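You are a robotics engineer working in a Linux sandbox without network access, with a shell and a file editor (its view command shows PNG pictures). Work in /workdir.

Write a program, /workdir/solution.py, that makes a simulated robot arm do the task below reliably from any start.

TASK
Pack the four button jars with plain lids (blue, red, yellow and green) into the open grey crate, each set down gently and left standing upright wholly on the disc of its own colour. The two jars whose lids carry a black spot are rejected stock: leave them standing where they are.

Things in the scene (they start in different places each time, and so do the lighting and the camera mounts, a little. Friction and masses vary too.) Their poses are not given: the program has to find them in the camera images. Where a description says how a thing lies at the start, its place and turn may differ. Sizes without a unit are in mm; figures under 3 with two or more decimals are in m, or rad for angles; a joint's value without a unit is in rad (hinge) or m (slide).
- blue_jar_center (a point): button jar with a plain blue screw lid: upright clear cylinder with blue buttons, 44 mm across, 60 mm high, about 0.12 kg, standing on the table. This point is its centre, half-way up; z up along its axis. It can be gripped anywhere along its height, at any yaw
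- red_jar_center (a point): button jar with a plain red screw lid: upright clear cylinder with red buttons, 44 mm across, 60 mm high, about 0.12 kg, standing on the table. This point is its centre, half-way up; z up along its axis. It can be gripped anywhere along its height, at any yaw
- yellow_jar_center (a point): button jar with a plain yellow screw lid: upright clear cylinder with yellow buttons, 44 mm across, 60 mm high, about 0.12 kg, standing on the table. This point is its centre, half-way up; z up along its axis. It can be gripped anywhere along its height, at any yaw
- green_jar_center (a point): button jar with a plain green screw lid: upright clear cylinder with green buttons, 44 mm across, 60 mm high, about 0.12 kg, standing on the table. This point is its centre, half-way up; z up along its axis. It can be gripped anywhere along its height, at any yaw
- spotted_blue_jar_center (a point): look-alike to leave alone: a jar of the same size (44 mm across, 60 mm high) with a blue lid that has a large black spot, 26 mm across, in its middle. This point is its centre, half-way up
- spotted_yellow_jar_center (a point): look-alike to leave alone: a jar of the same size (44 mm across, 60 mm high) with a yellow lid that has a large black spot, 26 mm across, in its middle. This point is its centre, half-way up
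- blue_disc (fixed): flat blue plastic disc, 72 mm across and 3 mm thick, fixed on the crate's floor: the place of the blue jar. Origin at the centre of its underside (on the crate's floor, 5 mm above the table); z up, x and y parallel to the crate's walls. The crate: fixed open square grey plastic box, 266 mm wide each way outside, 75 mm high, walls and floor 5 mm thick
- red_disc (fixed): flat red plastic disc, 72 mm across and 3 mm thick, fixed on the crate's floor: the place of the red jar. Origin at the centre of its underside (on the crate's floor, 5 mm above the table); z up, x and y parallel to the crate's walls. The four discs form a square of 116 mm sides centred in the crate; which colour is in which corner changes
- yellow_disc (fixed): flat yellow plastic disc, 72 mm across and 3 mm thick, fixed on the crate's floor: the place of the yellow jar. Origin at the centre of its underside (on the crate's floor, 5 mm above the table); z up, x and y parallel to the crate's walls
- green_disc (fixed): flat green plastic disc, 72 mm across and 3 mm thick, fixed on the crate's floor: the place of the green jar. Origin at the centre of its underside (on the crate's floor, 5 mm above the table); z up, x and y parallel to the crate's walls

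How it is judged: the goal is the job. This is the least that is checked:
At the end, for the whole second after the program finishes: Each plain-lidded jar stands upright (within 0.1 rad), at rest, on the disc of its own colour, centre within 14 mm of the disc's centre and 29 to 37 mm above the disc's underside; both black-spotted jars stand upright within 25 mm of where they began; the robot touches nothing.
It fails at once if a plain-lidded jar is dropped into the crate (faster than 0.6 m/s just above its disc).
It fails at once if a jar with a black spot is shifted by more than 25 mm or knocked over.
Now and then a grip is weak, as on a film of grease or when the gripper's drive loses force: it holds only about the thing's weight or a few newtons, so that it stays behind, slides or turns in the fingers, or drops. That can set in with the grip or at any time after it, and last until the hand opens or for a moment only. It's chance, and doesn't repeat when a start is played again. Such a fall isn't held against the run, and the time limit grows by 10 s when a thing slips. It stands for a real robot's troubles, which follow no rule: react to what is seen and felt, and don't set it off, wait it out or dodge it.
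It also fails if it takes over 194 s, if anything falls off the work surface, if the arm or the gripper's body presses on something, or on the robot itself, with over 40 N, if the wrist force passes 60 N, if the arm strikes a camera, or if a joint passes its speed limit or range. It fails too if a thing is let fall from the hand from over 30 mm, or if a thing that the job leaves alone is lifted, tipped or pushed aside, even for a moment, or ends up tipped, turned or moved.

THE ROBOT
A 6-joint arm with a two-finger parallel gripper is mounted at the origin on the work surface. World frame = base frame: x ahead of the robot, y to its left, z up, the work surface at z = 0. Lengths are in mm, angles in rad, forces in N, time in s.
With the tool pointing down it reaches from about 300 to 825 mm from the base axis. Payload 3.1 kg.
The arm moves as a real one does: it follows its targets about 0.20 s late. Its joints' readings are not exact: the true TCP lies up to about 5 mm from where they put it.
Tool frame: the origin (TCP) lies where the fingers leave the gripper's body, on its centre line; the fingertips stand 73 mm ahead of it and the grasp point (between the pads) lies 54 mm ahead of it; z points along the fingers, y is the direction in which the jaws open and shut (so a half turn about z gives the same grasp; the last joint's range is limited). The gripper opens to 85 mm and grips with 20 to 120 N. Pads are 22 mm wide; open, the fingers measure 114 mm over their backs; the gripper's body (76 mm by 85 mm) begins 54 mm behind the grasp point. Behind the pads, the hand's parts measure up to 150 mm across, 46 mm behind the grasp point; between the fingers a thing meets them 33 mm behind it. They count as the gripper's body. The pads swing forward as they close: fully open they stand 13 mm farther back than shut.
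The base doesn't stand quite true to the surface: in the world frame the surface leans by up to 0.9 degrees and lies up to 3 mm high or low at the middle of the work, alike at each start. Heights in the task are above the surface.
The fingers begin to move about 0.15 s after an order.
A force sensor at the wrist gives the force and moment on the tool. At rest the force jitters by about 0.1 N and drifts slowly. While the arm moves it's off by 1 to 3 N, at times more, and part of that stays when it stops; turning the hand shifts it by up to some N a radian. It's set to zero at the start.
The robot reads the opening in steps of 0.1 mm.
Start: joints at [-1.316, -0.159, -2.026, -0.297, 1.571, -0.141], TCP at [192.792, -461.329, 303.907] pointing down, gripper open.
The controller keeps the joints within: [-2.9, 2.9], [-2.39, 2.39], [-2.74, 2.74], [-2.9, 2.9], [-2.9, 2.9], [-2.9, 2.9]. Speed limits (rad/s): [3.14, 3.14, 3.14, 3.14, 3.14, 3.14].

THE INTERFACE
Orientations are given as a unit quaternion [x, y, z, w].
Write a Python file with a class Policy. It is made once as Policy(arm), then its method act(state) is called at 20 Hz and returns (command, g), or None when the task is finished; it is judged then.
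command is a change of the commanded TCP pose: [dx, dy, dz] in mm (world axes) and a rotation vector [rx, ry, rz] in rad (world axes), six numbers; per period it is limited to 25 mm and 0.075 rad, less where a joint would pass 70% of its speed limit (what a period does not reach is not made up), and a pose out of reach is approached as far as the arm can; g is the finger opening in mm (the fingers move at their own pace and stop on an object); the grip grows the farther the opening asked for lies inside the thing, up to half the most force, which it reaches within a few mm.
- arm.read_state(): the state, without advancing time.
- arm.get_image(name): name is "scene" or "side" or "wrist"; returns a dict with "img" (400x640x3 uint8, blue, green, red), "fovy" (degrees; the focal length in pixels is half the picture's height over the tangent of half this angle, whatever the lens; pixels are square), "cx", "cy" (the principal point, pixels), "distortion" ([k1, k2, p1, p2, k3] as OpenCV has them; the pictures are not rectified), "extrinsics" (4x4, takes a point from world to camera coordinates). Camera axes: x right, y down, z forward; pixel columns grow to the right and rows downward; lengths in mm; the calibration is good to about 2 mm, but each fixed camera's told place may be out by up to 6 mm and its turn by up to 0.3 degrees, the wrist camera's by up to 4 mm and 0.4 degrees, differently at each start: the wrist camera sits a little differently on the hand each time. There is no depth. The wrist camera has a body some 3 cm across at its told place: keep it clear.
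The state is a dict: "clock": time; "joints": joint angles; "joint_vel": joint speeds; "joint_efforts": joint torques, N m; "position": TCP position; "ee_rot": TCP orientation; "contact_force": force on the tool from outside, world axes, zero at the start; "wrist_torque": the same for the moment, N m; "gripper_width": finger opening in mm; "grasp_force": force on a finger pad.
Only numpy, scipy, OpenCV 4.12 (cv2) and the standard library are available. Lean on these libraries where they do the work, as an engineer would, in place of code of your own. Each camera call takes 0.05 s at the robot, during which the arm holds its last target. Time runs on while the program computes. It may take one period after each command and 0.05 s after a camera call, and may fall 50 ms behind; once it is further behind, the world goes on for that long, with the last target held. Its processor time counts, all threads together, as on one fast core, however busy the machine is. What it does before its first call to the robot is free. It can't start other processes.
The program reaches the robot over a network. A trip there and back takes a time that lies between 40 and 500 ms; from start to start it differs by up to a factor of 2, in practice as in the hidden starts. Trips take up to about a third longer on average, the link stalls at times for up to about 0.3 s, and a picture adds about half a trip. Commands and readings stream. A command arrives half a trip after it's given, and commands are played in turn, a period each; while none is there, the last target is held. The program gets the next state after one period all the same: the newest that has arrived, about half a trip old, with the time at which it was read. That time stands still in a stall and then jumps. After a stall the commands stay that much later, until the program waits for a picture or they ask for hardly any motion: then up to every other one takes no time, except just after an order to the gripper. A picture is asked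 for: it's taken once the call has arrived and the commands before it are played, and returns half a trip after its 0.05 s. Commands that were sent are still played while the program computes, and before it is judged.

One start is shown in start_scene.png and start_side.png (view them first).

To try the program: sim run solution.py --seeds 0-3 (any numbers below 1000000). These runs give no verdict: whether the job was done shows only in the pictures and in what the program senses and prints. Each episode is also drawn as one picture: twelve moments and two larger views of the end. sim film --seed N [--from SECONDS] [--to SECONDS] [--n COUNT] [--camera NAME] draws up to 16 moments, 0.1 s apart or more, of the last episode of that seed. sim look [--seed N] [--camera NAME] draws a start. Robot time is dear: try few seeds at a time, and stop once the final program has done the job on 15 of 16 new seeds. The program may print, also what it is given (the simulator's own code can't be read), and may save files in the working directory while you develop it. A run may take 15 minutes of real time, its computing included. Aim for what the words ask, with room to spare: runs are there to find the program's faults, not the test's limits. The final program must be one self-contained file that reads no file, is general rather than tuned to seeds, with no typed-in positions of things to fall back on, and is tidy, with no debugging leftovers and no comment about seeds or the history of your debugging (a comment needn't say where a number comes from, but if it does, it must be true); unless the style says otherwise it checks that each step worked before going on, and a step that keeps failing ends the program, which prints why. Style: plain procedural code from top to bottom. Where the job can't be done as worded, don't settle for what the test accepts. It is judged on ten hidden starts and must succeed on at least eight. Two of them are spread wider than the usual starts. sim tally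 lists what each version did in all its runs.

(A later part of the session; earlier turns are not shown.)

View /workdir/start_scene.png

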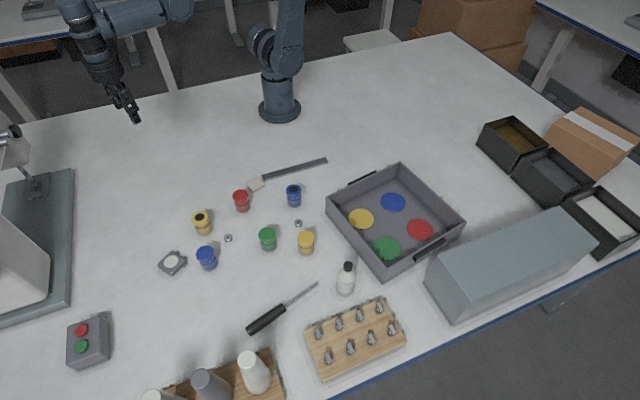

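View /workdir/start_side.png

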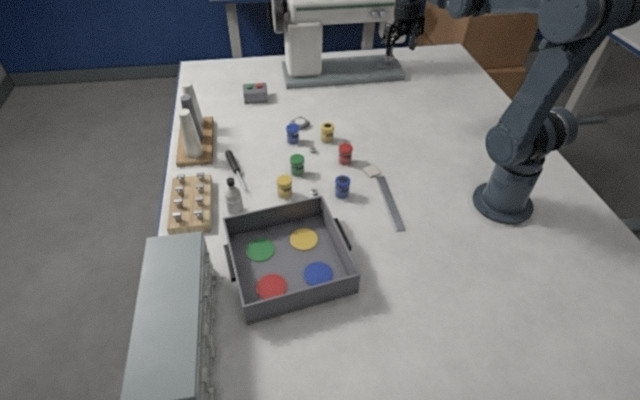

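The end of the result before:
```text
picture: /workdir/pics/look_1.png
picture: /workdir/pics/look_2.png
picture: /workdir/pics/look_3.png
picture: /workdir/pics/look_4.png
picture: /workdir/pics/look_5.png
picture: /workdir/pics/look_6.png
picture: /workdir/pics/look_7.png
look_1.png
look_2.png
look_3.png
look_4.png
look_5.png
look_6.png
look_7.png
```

```bash
cd /workdir; python3 -c "
import cv2,numpy as np
im=[cv2.imread(f'pics/look_{i}.png') for i in range(1,8)]
print([i.shape for i in im])
cv2.imwrite('m.png',np.vstack([np.hstack(im[0:2]),np.hstack(im[2:4]),np.hstack(im[4:6])]))"
```

View /workdir/m.png

View /workdir/pics/look_7.png

```text
[(400, 640, 3), (400, 640, 3), (400, 640, 3), (400, 640, 3), (400, 640, 3), (400, 640, 3), (400, 640, 3)]
```

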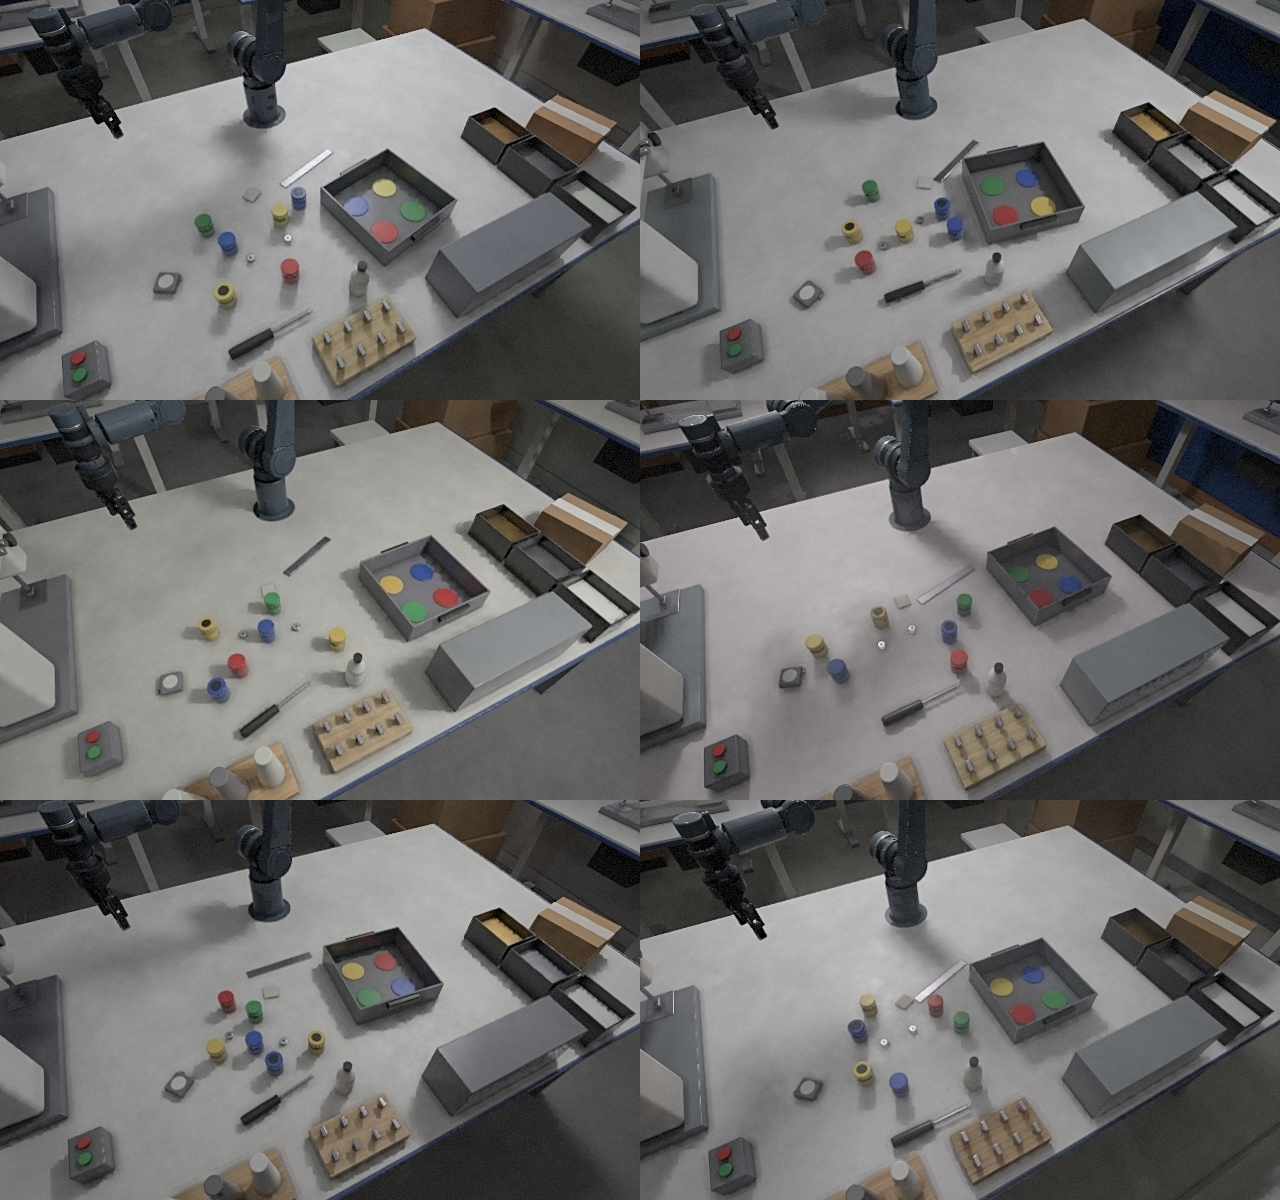

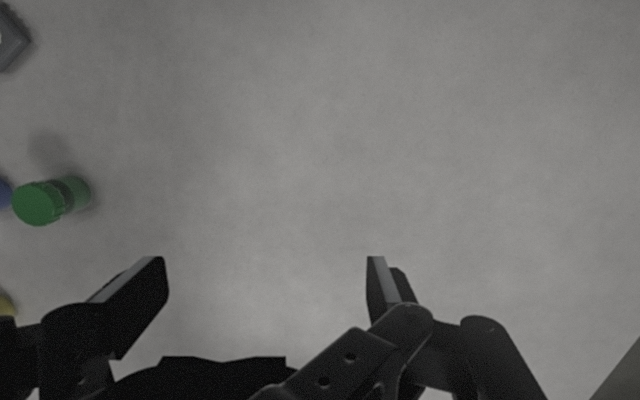

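```bash
cd /workdir; mkdir -p d; cat > probe.py <<'E'
import numpy as np, cv2, pickle, time
from scipy.spatial.transform import Rotation as R
np.set_printoptions(precision=3,suppress=True,linewidth=150)
class Policy:
    def __init__(s,arm):
        s.arm=arm; s.g=s.run(); s.st=None; s.log=[]; s.pics=[]
    def act(s,st):
        s.st=st; s.log.append(st)
        return next(s.g,None)
    def snap(s,n):
        a=s.arm.read_state(); im=s.arm.get_image(n); b=s.arm.read_state()
        s.pics.append((n,im,a,b)); print(n,a['clock'],b['clock'],b['position'])
        return im
    def move(s,p,r,g=85,v=12):
        p=np.array(p,float); d=p-s.p; rv=(r*s.r.inv()).as_rotvec()
        n=int(max(np.linalg.norm(d)/v,np.linalg.norm(rv)/.05)*1.5)+2
        u=np.linspace(0,1,n+1); u=3*u*u-2*u**3
        for k in np.diff(u): yield np.r_[d*k,rv*k],g
        s.p=p; s.r=r
        for i in range(20): yield np.zeros(6),g
        print('at',s.st['clock'],s.st['position'],s.st['joints'],s.st['contact_force'])
    def run(s):
        print(s.st)
        s.p=np.array(s.st['position']); s.r=R.from_quat(s.st['ee_rot']); print(s.r.as_matrix())
        for n in ('scene','side','wrist'):
            im=s.snap(n); print({k:v for k,v in im.items() if k!='img'}); print(np.linalg.inv(im['extrinsics']))
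        T=np.eye(4);T[:3,:3]=s.r.as_matrix();T[:3,3]=s.p
        print('cam in tool',np.linalg.inv(T)@np.linalg.inv(im['extrinsics']))
        r0=s.r
        for p,y in [((480,-150,350),0),((480,-150,350),1.57),((480,-150,250),1.57),((480,200,350),1.57),((480,200,250),1.57)]:
            yield from s.move(p,R.from_rotvec([0,0,y])*r0)
            s.snap('wrist')
        yield from s.move(s.p,s.r,44)
        s.snap('wrist')
        yield from s.move(s.p,s.r,0)
        s.snap('wrist')
        pickle.dump((s.pics,s.log),open('d/probe.pkl','wb'))
E
sim run probe.py --seeds 2; python3 -c "
import pickle,cv2,numpy as np
p,l=pickle.load(open('d/probe.pkl','rb'))
im=[x[1]['img'] for x in p[2:]]
cv2.imwrite('m.png',np.vstack([np.hstack(im[i:i+2]) for i in range(0,8,2)]))"
```

View /workdir/m.png

```text
seed 2: ran (25.34 s)
  peaks (forces smoothed over 0.04 s; joint_speed as a share of its limit): {'wrist_N': 1.37, 'joint_speed': 0.3}
  printed:
    {'clock': 0.0, 'joints': array([-1.321, -0.159, -2.026, -0.289,  1.57 , -0.141]), 'joint_vel': array([-0.002, -0.001,  0.002, -0.   ,  0.   , -0.   ]), 'joint_efforts': array([  0.278, -23.701,  27.622,  -4.63 ,   0.009,  -0.027]), 'position': array([ 190.264, -460.972,  302.135]), 'ee_rot': array([ 0.831, -0.556, -0.003, -0.002]), 'contact_force': array([0., 0., 0.]), 'wrist_torque': array([-0.   ,  0.001,  0.001]), 'grasp_force': 0.0, 'gripper_width': 85.40999999999998}
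    [[ 0.381 -0.924 -0.003]
     [-0.924 -0.381  0.008]
     [-0.008 -0.001 -1.   ]]
    scene 0.0 0.5333 [ 190.28  -461.024  302.293]
    {'fovy': 59.972107450393494, 'cx': 317.7248624759386, 'cy': 203.11507852786346, 'distortion': array([-0.009,  0.   ,  0.   ,  0.   ,  0.   ]), 'extrinsics': array([[   0.422,    0.906,   -0.025, -162.759],
           [   0.708,   -0.346,   -0.616, -361.443],
           [  -0.567,    0.242,   -0.788, 1316.764],
           [   0.   ,    0.   ,    0.   ,    1.   ]])}
    [[   0.422    0.708   -0.567 1070.94 ]
     [   0.906   -0.346    0.242 -295.815]
     [  -0.025   -0.616   -0.788  810.296]
     [   0.       0.       0.       1.   ]]
    side 0.5333 1.2583 [ 190.274 -461.03   302.295]
    {'fovy': 51.195495696282045, 'cx': 316.9126489761487, 'cy': 200.2372636060117, 'distortion': array([0.027, 0.   , 0.   , 0.   , 0.   ]), 'extrinsics': array([[  -0.99 ,    0.139,    0.014,  538.317],
           [   0.087,    0.689,   -0.719,   35.858],
           [  -0.11 ,   -0.711,   -0.694, 1229.735],
           [   0.   ,    0.   ,    0.   ,    1.   ]])}
    [[ -0.99    0.087  -0.11  664.716]
     [  0.139   0.689  -0.711 775.022]
     [  0.014  -0.719  -0.694 872.246]
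     [  0.      0.      0.      1.   ]]
    wrist 1.2583 2.125 [ 190.279 -461.025  302.3  ]
    {'fovy': 61.85354100229299, 'cx': 325.26164764639236, 'cy': 198.6314021943123, 'distortion': array([-0.018,  0.   ,  0.   ,  0.   ,  0.   ]), 'extrinsics': array([[ -0.925,  -0.381,  -0.   , -22.178],
           [ -0.366,   0.888,   0.279, 443.38 ],
           [ -0.106,   0.258,  -0.96 , 514.783],
           [  0.   ,   0.   ,   0.   ,   1.   ]])}
    [[  -0.925   -0.366   -0.106  196.296]
     [  -0.381    0.888    0.258 -534.918]
     [  -0.       0.279   -0.96   370.689]
     [   0.       0.       0.       1.   ]]
    cam in tool [[ -0.     -0.963  -0.271  70.105]
     [  1.     -0.001   0.     22.579]
     [ -0.     -0.271   0.963 -69.134]
     [  0.      0.      0.      1.   ]]
    at 5.875 [ 482.414 -150.471  351.694] [-0.442 -0.176 -1.903 -0.156  1.571  0.733] [-0.062 -0.225  0.124]
    wrist 5.875 6.5667 [ 482.547 -150.322  351.77 ]
    at 10.0833 [ 482.547 -150.322  351.77 ] [-0.442 -0.176 -1.903 -0.156  1.571 -0.836] [-0.763  2.002 -0.015]
    wrist 10.0833 10.8167 [ 482.543 -150.325  351.775]
    at 12.575 [ 482.751 -150.449  252.426] [-0.442 -0.077 -2.11  -0.463  1.571 -0.837] [-0.529  2.053  0.041]
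    wrist 12.575 13.3667 [ 482.501 -150.449  251.792]
    at 16.7167 [482.275 200.067 351.6  ] [ 0.258 -0.124 -1.859 -0.164  1.572 -0.138] [-0.752  2.     0.   ]
    wrist 16.7167 17.575 [482.44  199.854 351.756]
    at 19.2833 [482.72  199.913 252.564] [ 0.258 -0.025 -2.061 -0.466  1.571 -0.138] [-0.702  2.109  0.135]
    wrist 19.2833 20.0667 [482.45  199.847 251.776]
    at 21.175 [482.632 199.388 251.76 ] [ 0.257 -0.025 -2.063 -0.467  1.571 -0.138] [-0.702  2.196  0.152]
    wrist 21.175 21.8917 [482.631 199.387 251.76 ]
    at 23.0417 [482.63  199.39  251.772] [ 0.257 -0.025 -2.063 -0.467  1.571 -0.138] [-0.661  2.12   0.122]
    wrist 23.0417 23.7417 [482.635 199.387 251.768]
seed 2 drawn, picture: /workdir/pics/film_1_2.png
1 run
```

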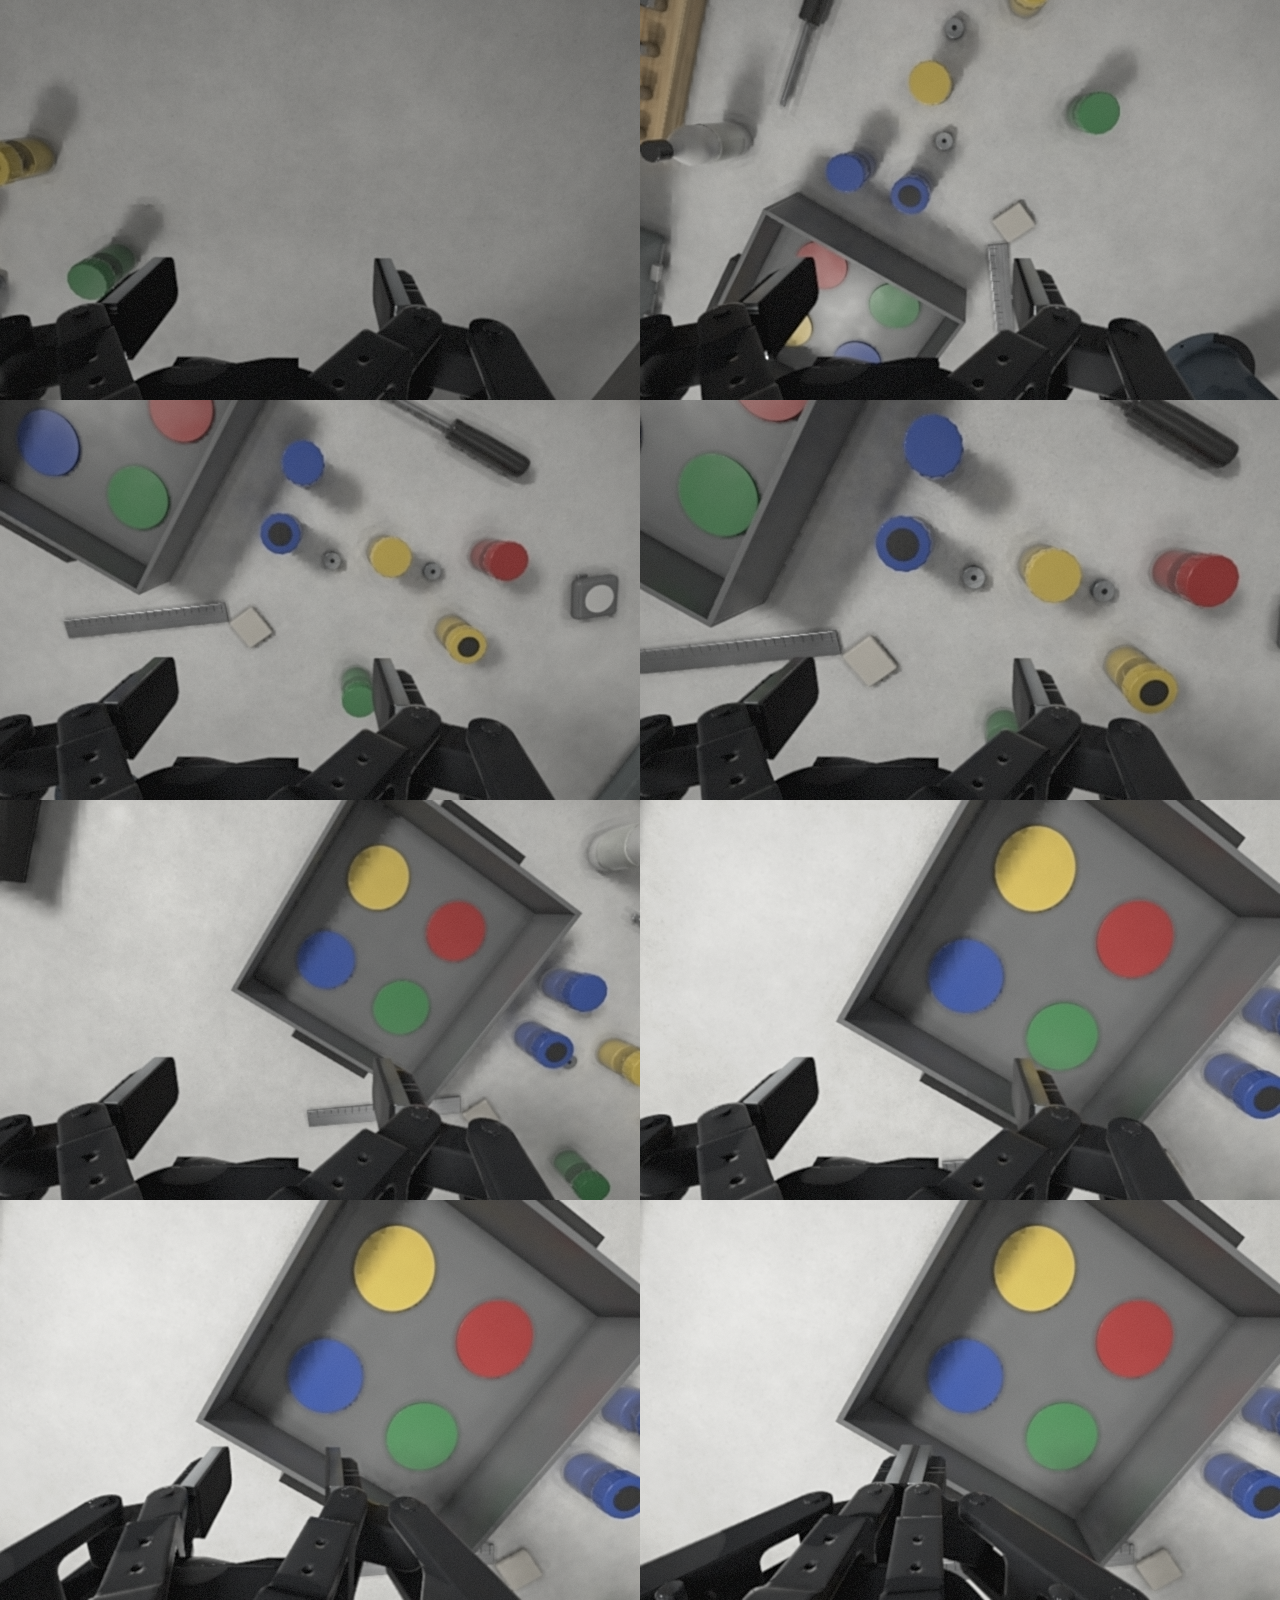

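```bash
cd /workdir; python3 -c "
import pickle,cv2,numpy as np
from scipy.spatial.transform import Rotation as R
np.set_printoptions(precision=3,suppress=True,linewidth=170)
p,l=pickle.load(open('d/probe.pkl','rb'))
for s in l[:90:3]+l[170:215:2]+l[-50::2]: print(round(s['clock'],3),s['position'],R.from_quat(s['ee_rot']).as_matrix()[:2,2],np.abs(s['joint_vel']).max().round(3),s['contact_force'],round(s['gripper_width'],1),round(s['grasp_force'],1))
a=cv2.resize(p[5][1]['img'][0:340,230:640],None,fx=3,fy=3,interpolation=cv2.INTER_CUBIC)
cv2.imwrite('m.png',a)
b=np.vstack([cv2.resize(p[0][1]['img'][120:320,160:480],None,fx=3.5,fy=3.5),cv2.resize(p[1][1]['img'][90:290,160:480],None,fx=3.5,fy=3.5)])
cv2.imwrite('m2.png',b)
"
```

View /workdir/m.png

View /workdir/m2.png

```text
0.0 [ 190.264 -460.972  302.135] [-0.003  0.008] 0.002 [0. 0. 0.] 85.4 0.0
2.275 [ 190.28  -461.025  302.299] [-0.002  0.007] 0.0 [-0.021 -0.093  0.005] 85.4 0.0
2.433 [ 190.277 -461.025  302.295] [-0.002  0.007] 0.001 [-0.025 -0.086 -0.041] 85.4 0.0
2.525 [ 190.269 -461.032  302.301] [-0.002  0.007] 0.001 [-0.017 -0.063 -0.022] 85.4 0.0
2.708 [ 190.276 -461.027  302.296] [-0.002  0.007] 0.001 [-0.003  0.009 -0.055] 85.4 0.0
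2.867 [ 191.126 -460.427  303.554] [-0.003  0.005] 0.056 [-0.583 -0.109 -0.206] 85.0 0.0
2.967 [ 194.826 -458.446  306.345] [-0.002 -0.001] 0.109 [-0.17  -0.495  0.084] 85.0 0.0
3.175 [ 207.535 -446.962  309.338] [ 0.001 -0.007] 0.194 [-0.056 -0.676  0.238] 85.0 0.0
3.308 [ 218.844 -434.399  309.67 ] [ 0.    -0.004] 0.252 [ 0.117 -1.034  0.118] 85.0 0.0
3.475 [ 236.377 -415.424  311.851] [ 0.    -0.002] 0.322 [-0.771 -0.157 -0.292] 85.0 0.0
3.625 [ 254.915 -395.704  314.983] [ 0.    -0.002] 0.379 [-0.416 -1.08  -0.036] 85.0 0.0
3.783 [ 276.709 -372.444  318.643] [ 0.001 -0.002] 0.433 [-0.936  0.429  0.424] 85.0 0.0
3.933 [ 298.913 -348.716  322.366] [ 0.001 -0.002] 0.472 [0.531 0.22  0.398] 85.0 0.0
4.083 [ 320.501 -324.626  324.646] [-0. -0.] 0.463 [ 0.277 -1.003 -0.162] 85.0 0.0
4.233 [ 341.806 -299.411  324.349] [-0.005  0.005] 0.494 [-0.138 -0.056 -0.617] 85.0 0.0
4.383 [ 364.476 -274.439  330.319] [-0.002  0.001] 0.498 [-1.131 -0.018 -0.049] 85.0 0.0
4.492 [ 380.685 -256.784  333.683] [-0.001  0.   ] 0.481 [-1.048  0.63   0.609] 85.0 0.0
4.683 [ 406.849 -228.234  338.15 ] [-0.001  0.   ] 0.413 [-0.325 -0.386  0.829] 85.0 0.0
4.775 [ 418.563 -215.56   340.149] [-0.001  0.   ] 0.396 [ 0.69  -0.085 -0.243] 85.0 0.0
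4.95 [ 439.412 -192.973  343.667] [-0.001  0.   ] 0.339 [-0.032 -0.054 -0.471] 85.0 0.0
5.1 [ 454.806 -176.525  346.354] [-0.001  0.   ] 0.274 [ 0.61  -0.437 -0.906] 85.0 0.0
5.275 [ 469.595 -162.645  349.445] [-0. -0.] 0.185 [0.405 0.15  0.208] 85.0 0.0
5.408 [ 476.999 -155.531  350.639] [-0.  0.] 0.111 [-0.318  0.534 -0.058] 85.0 0.0
5.567 [ 481.09  -151.601  351.322] [-0.  0.] 0.036 [-0.165  0.173  0.085] 85.0 0.0
5.725 [ 482.164 -150.66   351.586] [-0.  0.] 0.008 [ 0.051 -0.202  0.155] 85.0 0.0
5.875 [ 482.414 -150.471  351.694] [-0.  0.] 0.002 [-0.062 -0.225  0.124] 85.0 0.0
6.8 [ 482.541 -150.328  351.78 ] [0. 0.] 0.001 [-0.046 -0.195  0.03 ] 85.0 0.0
6.942 [ 482.549 -150.321  351.777] [0. 0.] 0.001 [-0.074 -0.137  0.097] 85.0 0.0
7.117 [ 482.544 -150.331  351.772] [0. 0.] 0.001 [-0.059 -0.216  0.078] 85.0 0.0
7.267 [ 482.544 -150.323  351.77 ] [0. 0.] 0.001 [-0.065 -0.177  0.116] 85.0 0.0
12.167 [ 483.61  -150.879  260.675] [-0.001  0.001] 0.241 [-0.314  2.529 -1.152] 85.0 0.0
12.267 [ 483.385 -150.75   255.999] [0.001 0.   ] 0.11 [-0.389  1.709 -0.034] 85.0 0.0
12.367 [ 483.111 -150.623  253.914] [ 0.001 -0.   ] 0.045 [-0.74   2.228  0.007] 85.0 0.0
12.475 [ 482.897 -150.511  252.911] [ 0.001 -0.   ] 0.017 [-0.713  1.925  0.132] 85.0 0.0
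12.575 [ 482.751 -150.449  252.426] [ 0.001 -0.   ] 0.008 [-0.529  2.053  0.041] 85.0 0.0
13.467 [ 482.497 -150.44   251.775] [-0. -0.] 0.001 [-0.744  2.031  0.132] 85.0 0.0
13.558 [ 482.493 -150.442  251.781] [-0. -0.] 0.0 [-0.694  1.976  0.146] 85.0 0.0
13.65 [ 482.496 -150.446  251.782] [-0. -0.] 0.001 [-0.676  2.029  0.187] 85.0 0.0
13.692 [ 482.493 -150.439  251.775] [-0. -0.] 0.001 [-0.692  2.002  0.149] 85.0 0.0
13.858 [ 482.495 -150.436  251.778] [-0. -0.] 0.002 [-0.645  1.958  0.102] 85.0 0.0
13.933 [ 482.491 -150.435  251.766] [-0. -0.] 0.002 [-0.595  1.958  0.067] 85.0 0.0
14.033 [ 482.626 -150.02   251.765] [-0. -0.] 0.025 [-0.717  1.627  0.038] 85.0 0.0
14.175 [ 483.053 -146.287  251.136] [-0.001  0.   ] 0.095 [-0.628  1.664 -0.546] 85.0 0.0
14.192 [ 483.109 -145.498  251.367] [-0.001  0.   ] 0.104 [-0.831  1.622 -0.131] 85.0 0.0
14.283 [ 483.095 -139.474  253.474] [-0.001 -0.   ] 0.151 [-0.708  1.825 -0.283] 85.0 0.0
14.467 [ 482.958 -120.214  259.93 ] [-0. -0.] 0.244 [-1.075  1.462 -0.05 ] 85.0 0.0
14.567 [ 482.961 -106.207  264.28 ] [ 0. -0.] 0.287 [-1.329  2.295  0.346] 85.0 0.0
14.667 [483.063 -92.203 268.411] [ 0.001 -0.001] 0.264 [-0.329  2.755  0.688] 85.0 0.0
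14.733 [482.729 -83.362 270.758] [-0. -0.] 0.304 [-0.802  1.979  0.482] 85.0 0.0
14.775 [482.452 -77.07  272.236] [-0.001 -0.001] 0.333 [-0.815  2.614  0.502] 85.0 0.0
14.967 [480.46  -40.695 278.171] [-0.009  0.   ] 0.413 [-1.967  1.231  0.062] 85.0 0.0
15.075 [480.542 -18.163 284.602] [-0.009 -0.   ] 0.44 [-0.584  1.498  0.278] 85.0 0.0
15.167 [480.628   1.585 290.284] [-0.009 -0.001] 0.454 [-1.141  2.417 -0.263] 85.0 0.0
18.967 [483.47  200.107 257.483] [0. 0.] 0.152 [-0.606  2.414 -0.431] 85.0 0.0
19.133 [482.994 199.989 253.603] [0.001 0.   ] 0.035 [-0.611  2.01   0.027] 85.0 0.0
19.233 [482.792 199.945 252.806] [0.001 0.   ] 0.015 [-0.661  2.023  0.132] 85.0 0.0
20.117 [482.454 199.838 251.781] [0. 0.] 0.001 [-0.64   2.145  0.181] 85.0 0.0
20.192 [482.444 199.846 251.773] [-0.  0.] 0.001 [-0.636  2.166  0.082] 85.0 0.0
20.292 [482.442 199.843 251.763] [-0.  0.] 0.001 [-0.722  2.078  0.111] 85.0 0.0
20.392 [482.448 199.844 251.77 ] [-0.  0.] 0.001 [-0.72   2.181  0.083] 85.0 0.0
20.475 [482.562 199.562 251.765] [-0.  0.] 0.004 [-0.556  2.041  0.17 ] 85.0 0.0
20.592 [482.608 199.437 251.762] [-0. -0.] 0.001 [-0.645  2.038  0.121] 85.0 0.0
20.717 [482.628 199.405 251.766] [-0.  0.] 0.003 [-0.643  2.169  0.227] 84.5 0.0
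20.817 [482.626 199.39  251.754] [-0.  0.] 0.001 [-0.747  2.18   0.062] 71.6 0.0
20.9 [482.628 199.391 251.756] [-0.  0.] 0.001 [-0.772  1.957  0.144] 59.8 0.0
21.017 [482.626 199.395 251.755] [-0.  0.] 0.002 [-0.601  2.214  0.099] 44.3 0.0
21.125 [482.628 199.386 251.759] [-0.  0.] 0.001 [-0.696  2.091  0.159] 43.9 0.0
21.958 [482.63  199.387 251.763] [-0.  0.] 0.0 [-0.637  2.058  0.119] 43.9 0.0
22.075 [482.631 199.391 251.761] [-0.  0.] 0.001 [-0.55   2.008  0.061] 43.9 0.0
22.192 [482.627 199.393 251.76 ] [-0.  0.] 0.0 [-0.67   2.079  0.113] 43.9 0.0
22.292 [482.632 199.389 251.761] [-0.  0.] 0.001 [-0.594  2.176  0.143] 43.9 0.0
22.333 [482.631 199.383 251.768] [-0.  0.] 0.001 [-0.585  2.079  0.111] 43.9 0.0
22.433 [482.631 199.391 251.767] [-0.  0.] 0.0 [-0.622  2.038  0.153] 43.9 0.0
22.492 [482.634 199.395 251.785] [0. 0.] 0.001 [-0.636  2.059  0.2  ] 43.9 0.0
22.683 [482.631 199.386 251.766] [-0.  0.] 0.001 [-0.666  2.133  0.13 ] 28.2 0.0
22.708 [482.636 199.386 251.779] [0. 0.] 0.001 [-0.663  2.093  0.167] 24.4 0.0
22.8 [482.632 199.385 251.757] [-0.  0.] 0.001 [-0.692  1.973  0.115] 10.7 0.0
22.992 [482.629 199.39  251.762] [-0.  0.] 0.0 [-0.679  2.067  0.042] 0.0 0.0
```

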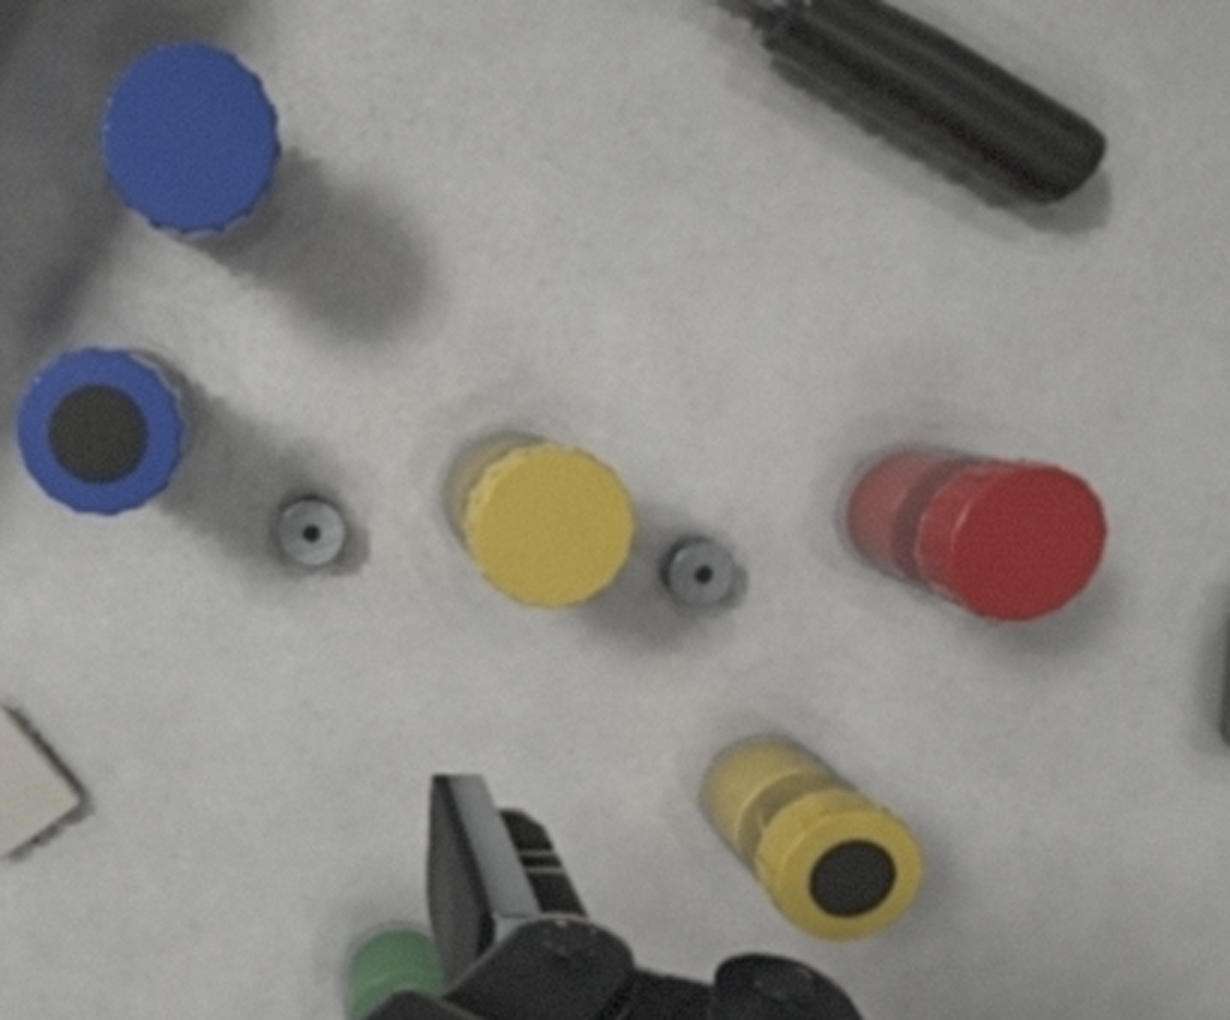

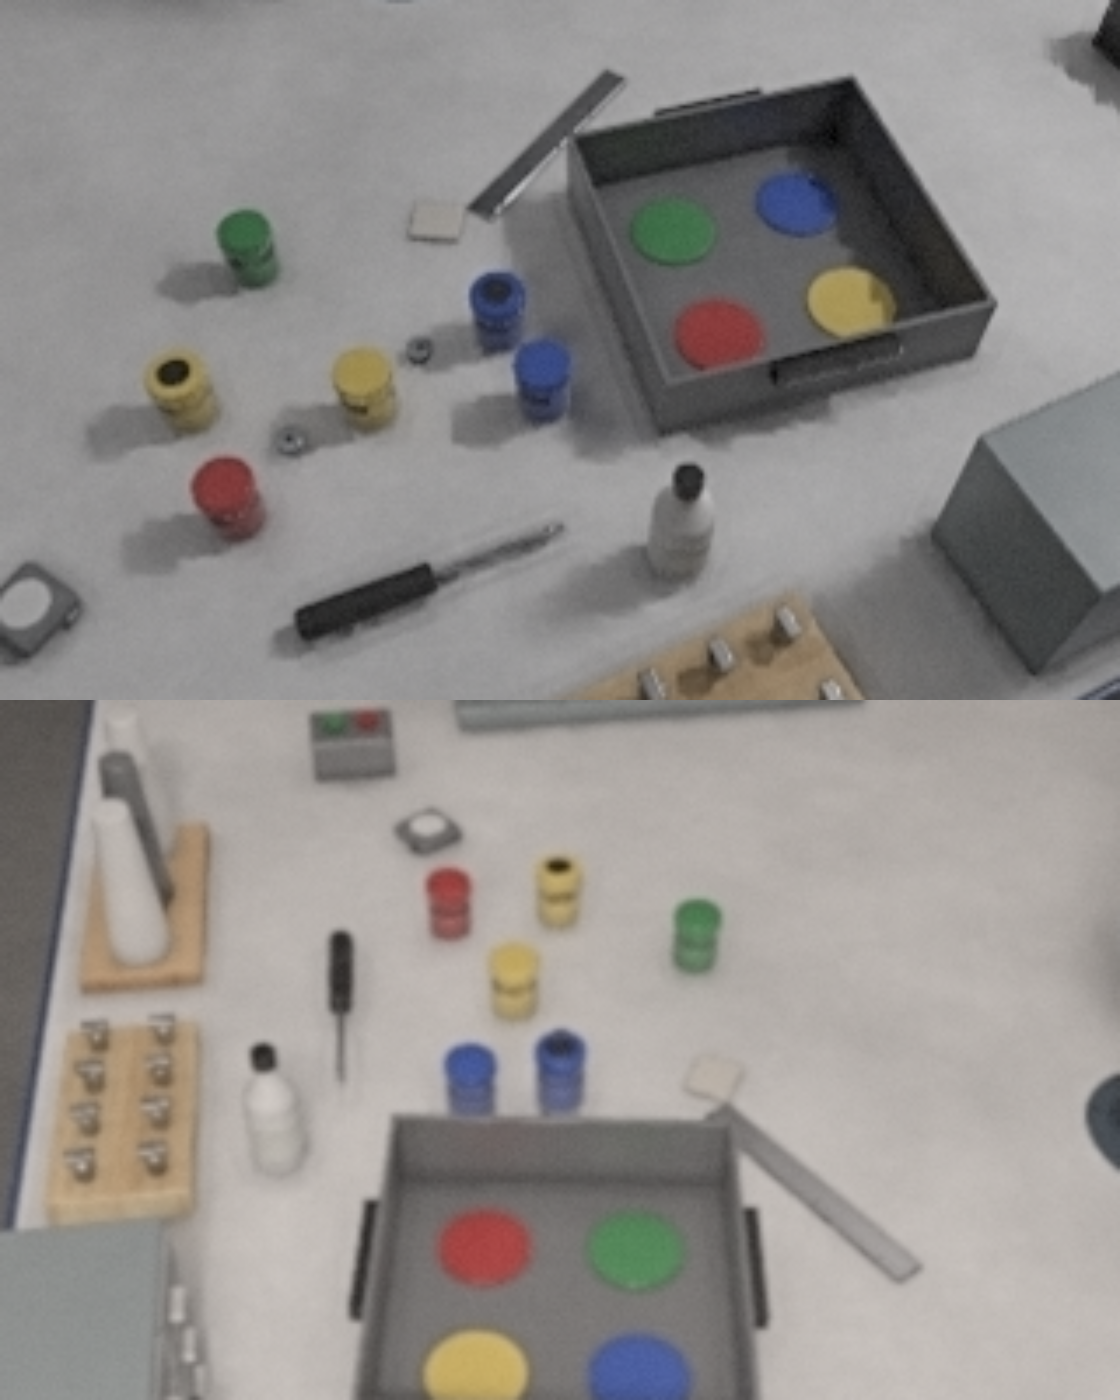

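```bash
cd /workdir; cat > t1.py <<'E'
import pickle,cv2,numpy as np
p,l=pickle.load(open('d/probe.pkl','rb'))
ims=[p[i][1]['img'] for i in (0,1,3,5,7)]+[cv2.imread(f'pics/look_{i}.png') for i in (1,3,4)]
out=[]
for im in ims:
    f=cv2.GaussianBlur(im,(0,0),0.8).astype(np.float32)
    s=f[::8,::8].reshape(-1,3); s=s[s.sum(1)>np.median(s.sum(1))]; w=np.median(s,0)
    f*=w.mean()/w
    h,S,V=cv2.split(cv2.cvtColor(f,cv2.COLOR_BGR2HSV)); C=S*V
    m=(S>.15)&(C>14)&(C>.5*cv2.dilate(C,np.ones((5,5))))
    n,lab,st,ce=cv2.connectedComponentsWithStats(m.astype(np.uint8))
    print('white',w)
    for k in range(1,n):
        if st[k,4]>120: print('  ',ce[k].round(),st[k,4],np.percentile(h[lab==k],[10,50,90]).round(),np.percentile(S[lab==k],[10,50]).round(2),np.percentile(C[lab==k],[10,50]).round())
    o=im.copy(); cv2.drawContours(o,cv2.findContours(m.astype(np.uint8),cv2.RETR_LIST,1)[0],-1,(255,0,255),1); out.append(o)
cv2.imwrite('m.png',np.vstack([np.hstack(out[i:i+2]) for i in range(0,8,2)]))
def ray(im,uv):
    f=200/np.tan(np.radians(im['fovy']/2)); T=np.linalg.inv(im['extrinsics'])
    d=T[:3,:3]@[(uv[0]-im['cx'])/f,(uv[1]-im['cy'])/f,1]; return T[:3,3],d/np.linalg.norm(d)
rs=[ray(p[0][1],(160+688/3.5,120+480/3.5)),ray(p[1][1],(160+263/3.5,90+355/3.5)),ray(p[3][1],(17,150))]
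A=sum(np.eye(3)-np.outer(d,d) for o,d in rs); b=sum((np.eye(3)-np.outer(d,d))@o for o,d in rs); print('cap',np.linalg.solve(A,b))
E
python3 t1.py
```

View /workdir/m.png

```text
white [148. 147. 149.]
   [126.  15.] 654 [207. 209. 212.] [0.19 0.2 ] [14. 14.]
   [285.  38.] 992 [207. 210. 212.] [0.21 0.22] [14. 15.]
   [471.  18.] 3701 [29. 31. 32.] [0.38 0.43] [20. 24.]
   [586.  53.] 5618 [218. 221. 225.] [0.54 0.69] [15. 19.]
   [32. 40.] 247 [219. 222. 225.] [0.22 0.39] [15. 19.]
   [21. 50.] 272 [23. 26. 28.] [0.5  0.56] [16. 18.]
   [283.  99.] 379 [208. 210. 212.] [0.2  0.23] [14. 15.]
   [602. 108.] 670 [31. 32. 33.] [0.21 0.29] [27. 42.]
   [561. 130.] 3493 [30. 32. 37.] [0.28 0.41] [22. 31.]
   [387. 178.] 340 [225. 225. 226.] [0.38 0.54] [36. 64.]
   [352. 186.] 364 [132. 133. 135.] [0.25 0.39] [24. 42.]
   [231. 189.] 235 [129. 131. 132.] [0.19 0.29] [18. 27.]
   [309. 218.] 627 [225. 226. 229.] [0.23 0.39] [21. 35.]
   [402. 206.] 383 [47. 48. 48.] [0.32 0.43] [38. 67.]
   [365. 215.] 405 [  0.   1. 360.] [0.34 0.53] [39. 68.]
   [212. 231.] 349 [45. 47. 48.] [0.19 0.33] [23. 37.]
   [264. 230.] 338 [45. 47. 48.] [0.23 0.38] [24. 50.]
   [605. 248.] 235 [220. 222. 224.] [0.16 0.19] [14. 17.]
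   [225. 261.] 358 [  0.   1. 359.] [0.23 0.43] [23. 47.]
   [361. 330.] 4252 [35. 37. 38.] [0.2  0.28] [23. 37.]
   [390. 364.] 724 [220. 222. 224.] [0.18 0.26] [16. 20.]
   [ 95. 349.] 134 [131. 133. 134.] [0.25 0.35] [19. 29.]
   [262. 378.] 1985 [32. 34. 35.] [0.2  0.31] [20. 35.]
   [202. 390.] 560 [32. 33. 34.] [0.21 0.3 ] [19. 32.]
white [172. 176. 182.]
   [447.  12.] 675 [207. 209. 211.] [0.17 0.19] [15. 16.]
   [526.   3.] 262 [29. 30. 31.] [0.2  0.36] [21. 35.]
   [630.  18.] 313 [209. 211. 213.] [0.16 0.18] [15. 17.]
   [605.  26.] 832 [209. 211. 213.] [0.17 0.19] [15. 17.]
   [246.  12.] 172 [222. 224. 226.] [0.16 0.21] [15. 17.]
   [544.  32.] 3207 [209. 211. 211.] [0.19 0.2 ] [15. 17.]
   [489.  58.] 4354 [29. 30. 31.] [0.3  0.39] [23. 36.]
   [629.  57.] 125 [222. 224. 226.] [0.18 0.31] [15. 19.]
   [529. 125.] 4670 [208. 211. 211.] [0.18 0.2 ] [15. 17.]
   [204. 154.] 890 [30. 32. 33.] [0.18 0.27] [26. 42.]
   [564. 141.] 171 [209. 211. 213.] [0.16 0.18] [15. 16.]
   [319. 144.] 241 [44. 45. 46.] [0.19 0.31] [29. 48.]
   [288. 147.] 223 [0. 1. 2.] [0.22 0.36] [30. 49.]
   [359. 156.] 201 [127. 130. 131.] [0.17 0.25] [21. 30.]
   [306. 169.] 273 [45. 46. 47.] [0.21 0.33] [34. 55.]
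   [196. 211.] 2090 [34. 36. 38.] [0.18 0.25] [28. 40.]
   [501. 208.] 1663 [209. 211. 213.] [0.18 0.2 ] [15. 18.]
   [320. 195.] 278 [227. 228. 230.] [0.19 0.32] [25. 39.]
   [294. 198.] 253 [226. 227. 230.] [0.22 0.38] [27. 51.]
   [298. 246.] 470 [  0. 359. 360.] [0.35 0.54] [47. 84.]
   [341. 247.] 483 [131. 132. 133.] [0.23 0.36] [27. 48.]
   [296. 281.] 549 [46. 47. 48.] [0.29 0.42] [44. 80.]
   [342. 282.] 543 [225. 226. 227.] [0.33 0.52] [44. 80.]
white [155. 158. 159.]
   [27. 64.] 7214 [35. 36. 37.] [0.26 0.3 ] [24. 33.]
   [386.   6.] 423 [44. 46. 47.] [0.19 0.29] [22. 37.]
   [290.  83.] 1522 [47. 47. 48.] [0.33 0.52] [48. 83.]
   [456. 113.] 1574 [130. 131. 132.] [0.21 0.36] [21. 39.]
   [208. 171.] 1460 [226. 226. 228.] [0.24 0.5 ] [21. 67.]
   [271. 193.] 942 [226. 227. 228.] [0.25 0.4 ] [27. 48.]
   [185. 264.] 1337 [  0. 359. 360.] [0.22 0.27] [26. 42.]
   [255. 307.] 1456 [130. 131. 132.] [0.17 0.2 ] [24. 28.]
   [161. 333.] 471 [45. 46. 46.] [0.22 0.27] [27. 47.]
   [218. 352.] 689 [228. 228. 229.] [0.21 0.3 ] [24. 43.]
white [156. 159. 160.]
   [134.   9.] 1106 [  0.   0. 360.] [0.26 0.32] [30. 46.]
   [293.  46.] 3036 [225. 226. 227.] [0.41 0.54] [45. 70.]
   [78. 95.] 5174 [131. 131. 133.] [0.27 0.33] [28. 37.]
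   [263. 143.] 1715 [225. 226. 227.] [0.33 0.5 ] [36. 63.]
   [411. 173.] 2679 [46. 47. 48.] [0.29 0.52] [42. 86.]
   [557. 176.] 3646 [  0.   1. 360.] [0.28 0.53] [30. 67.]
   [499. 278.] 2590 [45. 47. 47.] [0.28 0.42] [34. 56.]
   [361. 322.] 508 [129. 130. 132.] [0.17 0.22] [16. 22.]
white [208. 212. 212.]
   [395.  68.] 5507 [46. 47. 47.] [0.42 0.52] [ 62. 107.]
   [495. 139.] 4720 [  0. 360. 360.] [0.48 0.58] [71. 95.]
   [326. 176.] 4439 [225. 226. 226.] [0.45 0.56] [51. 93.]
   [624. 209.] 1214 [228. 229. 230.] [0.21 0.31] [24. 38.]
   [422. 236.] 3866 [131. 131. 132.] [0.29 0.37] [38. 53.]
   [601. 283.] 2673 [225. 228. 230.] [0.26 0.36] [32. 49.]
   [395. 279.] 568 [41. 45. 47.] [0.17 0.24] [16. 23.]
white [156. 155. 156.]
   [449.  22.] 4691 [26. 27. 29.] [0.37 0.43] [21. 25.]
   [576.  32.] 727 [219. 220. 222.] [0.21 0.38] [18. 25.]
   [107.  15.] 302 [208. 210. 212.] [0.18 0.19] [15. 16.]
   [22. 47.] 205 [218. 220. 222.] [0.21 0.42] [16. 21.]
   [ 8. 59.] 154 [21. 23. 25.] [0.35 0.46] [16. 22.]
   [584. 111.] 637 [27. 28. 29.] [0.22 0.3 ] [25. 41.]
   [548. 133.] 3094 [27. 28. 34.] [0.29 0.42] [21. 33.]
   [384. 187.] 341 [55. 55. 57.] [0.22 0.28] [30. 51.]
   [298. 199.] 256 [225. 226. 227.] [0.17 0.26] [20. 28.]
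   [356. 205.] 415 [225. 227. 227.] [0.19 0.26] [26. 44.]
   [413. 211.] 433 [131. 132. 138.] [0.21 0.3 ] [22. 39.]
   [280. 215.] 322 [54. 55. 56.] [0.19 0.32] [22. 38.]
   [204. 224.] 286 [130. 132. 133.] [0.2 0.3] [15. 26.]
   [384. 231.] 451 [356. 360. 360.] [0.27 0.4 ] [38. 65.]
   [228. 243.] 353 [224. 225. 226.] [0.25 0.44] [23. 47.]
   [462. 331.] 1148 [219. 221. 223.] [0.21 0.29] [16. 20.]
   [290. 270.] 362 [  0. 359. 360.] [0.23 0.41] [24. 52.]
   [225. 294.] 403 [54. 55. 56.] [0.19 0.31] [22. 36.]
   [362. 341.] 4349 [39. 41. 42.] [0.2  0.26] [23. 35.]
   [ 78. 357.] 134 [  0. 359. 359.] [0.4  0.54] [40. 62.]
   [282. 380.] 489 [34. 35. 37.] [0.17 0.26] [23. 36.]
   [ 79. 374.] 168 [132. 133. 138.] [0.27 0.38] [20. 34.]
   [244. 388.] 747 [34. 35. 36.] [0.19 0.28] [22. 41.]
white [148. 153. 155.]
   [141.  16.] 2128 [211. 212. 215.] [0.19 0.22] [16. 18.]
   [281.  60.] 2189 [210. 211. 213.] [0.2  0.22] [15. 18.]
   [465.  20.] 4019 [28. 30. 31.] [0.33 0.36] [19. 22.]
   [592.  26.] 652 [219. 221. 222.] [0.21 0.44] [17. 24.]
   [77. 21.] 815 [210. 213. 214.] [0.19 0.22] [15. 17.]
   [31. 39.] 346 [219. 221. 223.] [0.21 0.41] [18. 27.]
   [15. 51.] 169 [23. 26. 28.] [0.42 0.46] [15. 17.]
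   [594. 110.] 607 [29. 30. 31.] [0.19 0.25] [23. 36.]
   [572. 133.] 2287 [29. 31. 32.] [0.24 0.38] [24. 28.]
   [509. 124.] 874 [36. 38. 39.] [0.29 0.45] [18. 25.]
   [421. 172.] 347 [224. 224. 226.] [0.34 0.57] [43. 77.]
   [391. 184.] 314 [44. 45. 45.] [0.28 0.42] [45. 77.]
   [445. 197.] 372 [355. 358. 359.] [0.38 0.56] [50. 86.]
   [273. 202.] 278 [133. 135. 138.] [0.2  0.32] [22. 37.]
   [414. 211.] 400 [135. 136. 142.] [0.25 0.4 ] [33. 58.]
   [208. 228.] 356 [42. 44. 45.] [0.2  0.33] [26. 41.]
   [267. 230.] 320 [224. 225. 227.] [0.24 0.4 ] [27. 49.]
   [479. 315.] 1943 [221. 222. 224.] [0.18 0.26] [22. 30.]
   [337. 239.] 331 [42. 45. 46.] [0.22 0.37] [28. 55.]
   [238. 264.] 363 [354. 359. 360.] [0.24 0.45] [31. 60.]
   [218. 289.] 385 [225. 226. 227.] [0.21 0.36] [24. 39.]
   [360. 331.] 3903 [33. 35. 36.] [0.18 0.23] [23. 34.]
   [266. 378.] 1842 [31. 32. 33.] [0.19 0.29] [23. 37.]
   [ 94. 352.] 143 [135. 137. 141.] [0.28 0.37] [25. 41.]
   [203. 390.] 500 [30. 31. 33.] [0.2  0.32] [20. 31.]
white [143. 142. 147.]
   [231.   3.] 148 [22. 25. 27.] [0.43 0.47] [14. 15.]
   [463.  25.] 5127 [29. 31. 33.] [0.36 0.43] [16. 18.]
   [578.  66.] 6361 [217. 219. 222.] [0.44 0.57] [15. 24.]
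   [113.  23.] 126 [205. 207. 209.] [0.15 0.16] [14. 15.]
   [26. 50.] 206 [218. 220. 222.] [0.22 0.37] [15. 19.]
   [586. 115.] 1634 [22. 26. 33.] [0.29 0.37] [18. 27.]
   [569. 144.] 2367 [30. 32. 33.] [0.28 0.34] [20. 26.]
   [504. 139.] 427 [37. 39. 40.] [0.31 0.4 ] [15. 23.]
   [406. 161.] 266 [49. 50. 50.] [0.29 0.41] [29. 49.]
   [379. 173.] 260 [133. 134. 138.] [0.22 0.31] [16. 25.]
   [429. 184.] 357 [222. 223. 224.] [0.32 0.5 ] [29. 51.]
   [400. 197.] 319 [  0. 358. 359.] [0.31 0.48] [28. 46.]
   [324. 201.] 171 [132. 133. 134.] [0.18 0.26] [17. 25.]
   [240. 218.] 192 [45. 48. 50.] [0.16 0.2 ] [16. 21.]
   [309. 230.] 271 [223. 225. 226.] [0.19 0.26] [18. 25.]
   [176. 245.] 340 [46. 49. 50.] [0.18 0.27] [18. 33.]
   [318. 260.] 319 [  1. 359. 360.] [0.21 0.36] [18. 44.]
   [473. 330.] 1147 [216. 219. 221.] [0.23 0.29] [15. 17.]
   [197. 269.] 346 [223. 225. 226.] [0.2 0.3] [17. 29.]
   [353. 346.] 4123 [41. 44. 46.] [0.19 0.23] [20. 30.]
   [ 78. 350.] 121 [  0. 358. 359.] [0.39 0.51] [33. 52.]
   [272. 378.] 473 [32. 33. 35.] [0.18 0.26] [20. 30.]
   [ 79. 366.] 143 [134. 135. 141.] [0.28 0.38] [19. 32.]
   [233. 388.] 684 [32. 33. 34.] [0.2  0.29] [21. 36.]
cap [749.52609292 -69.27347233 104.63237526]
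```

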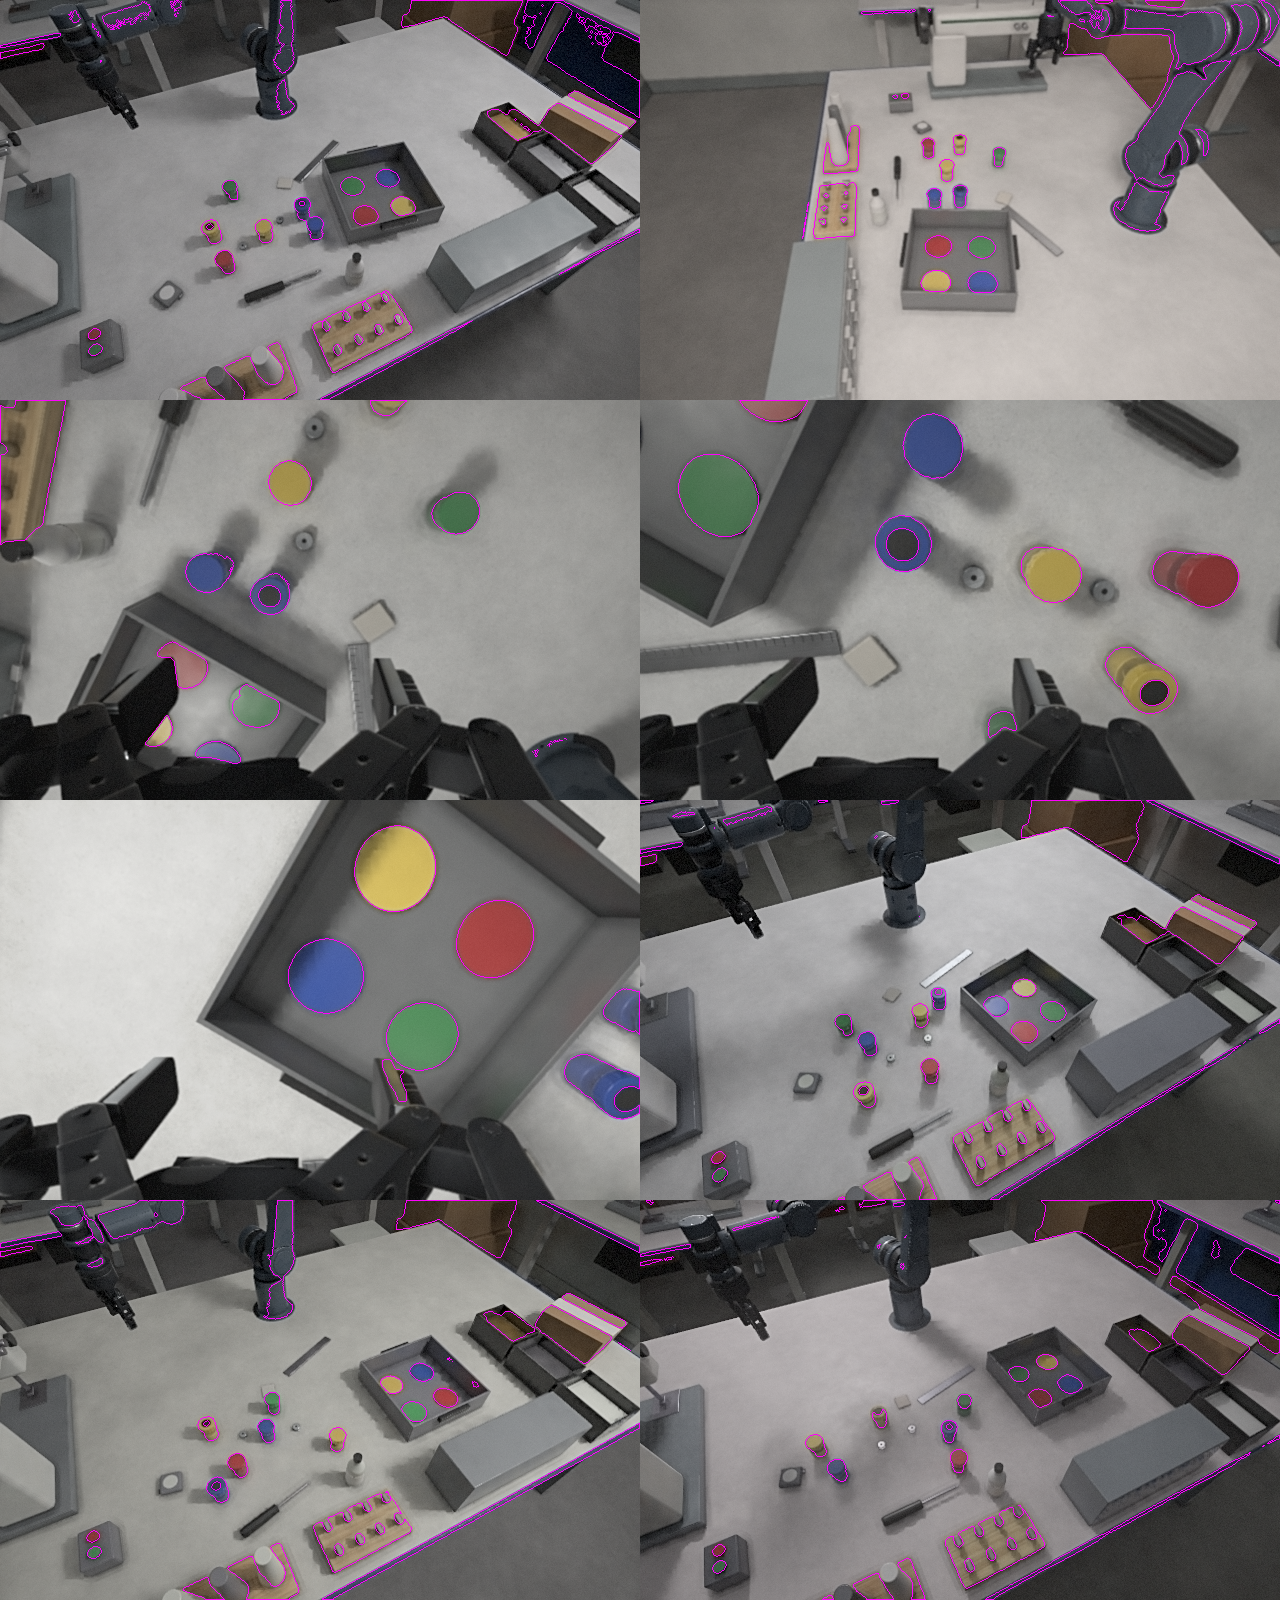

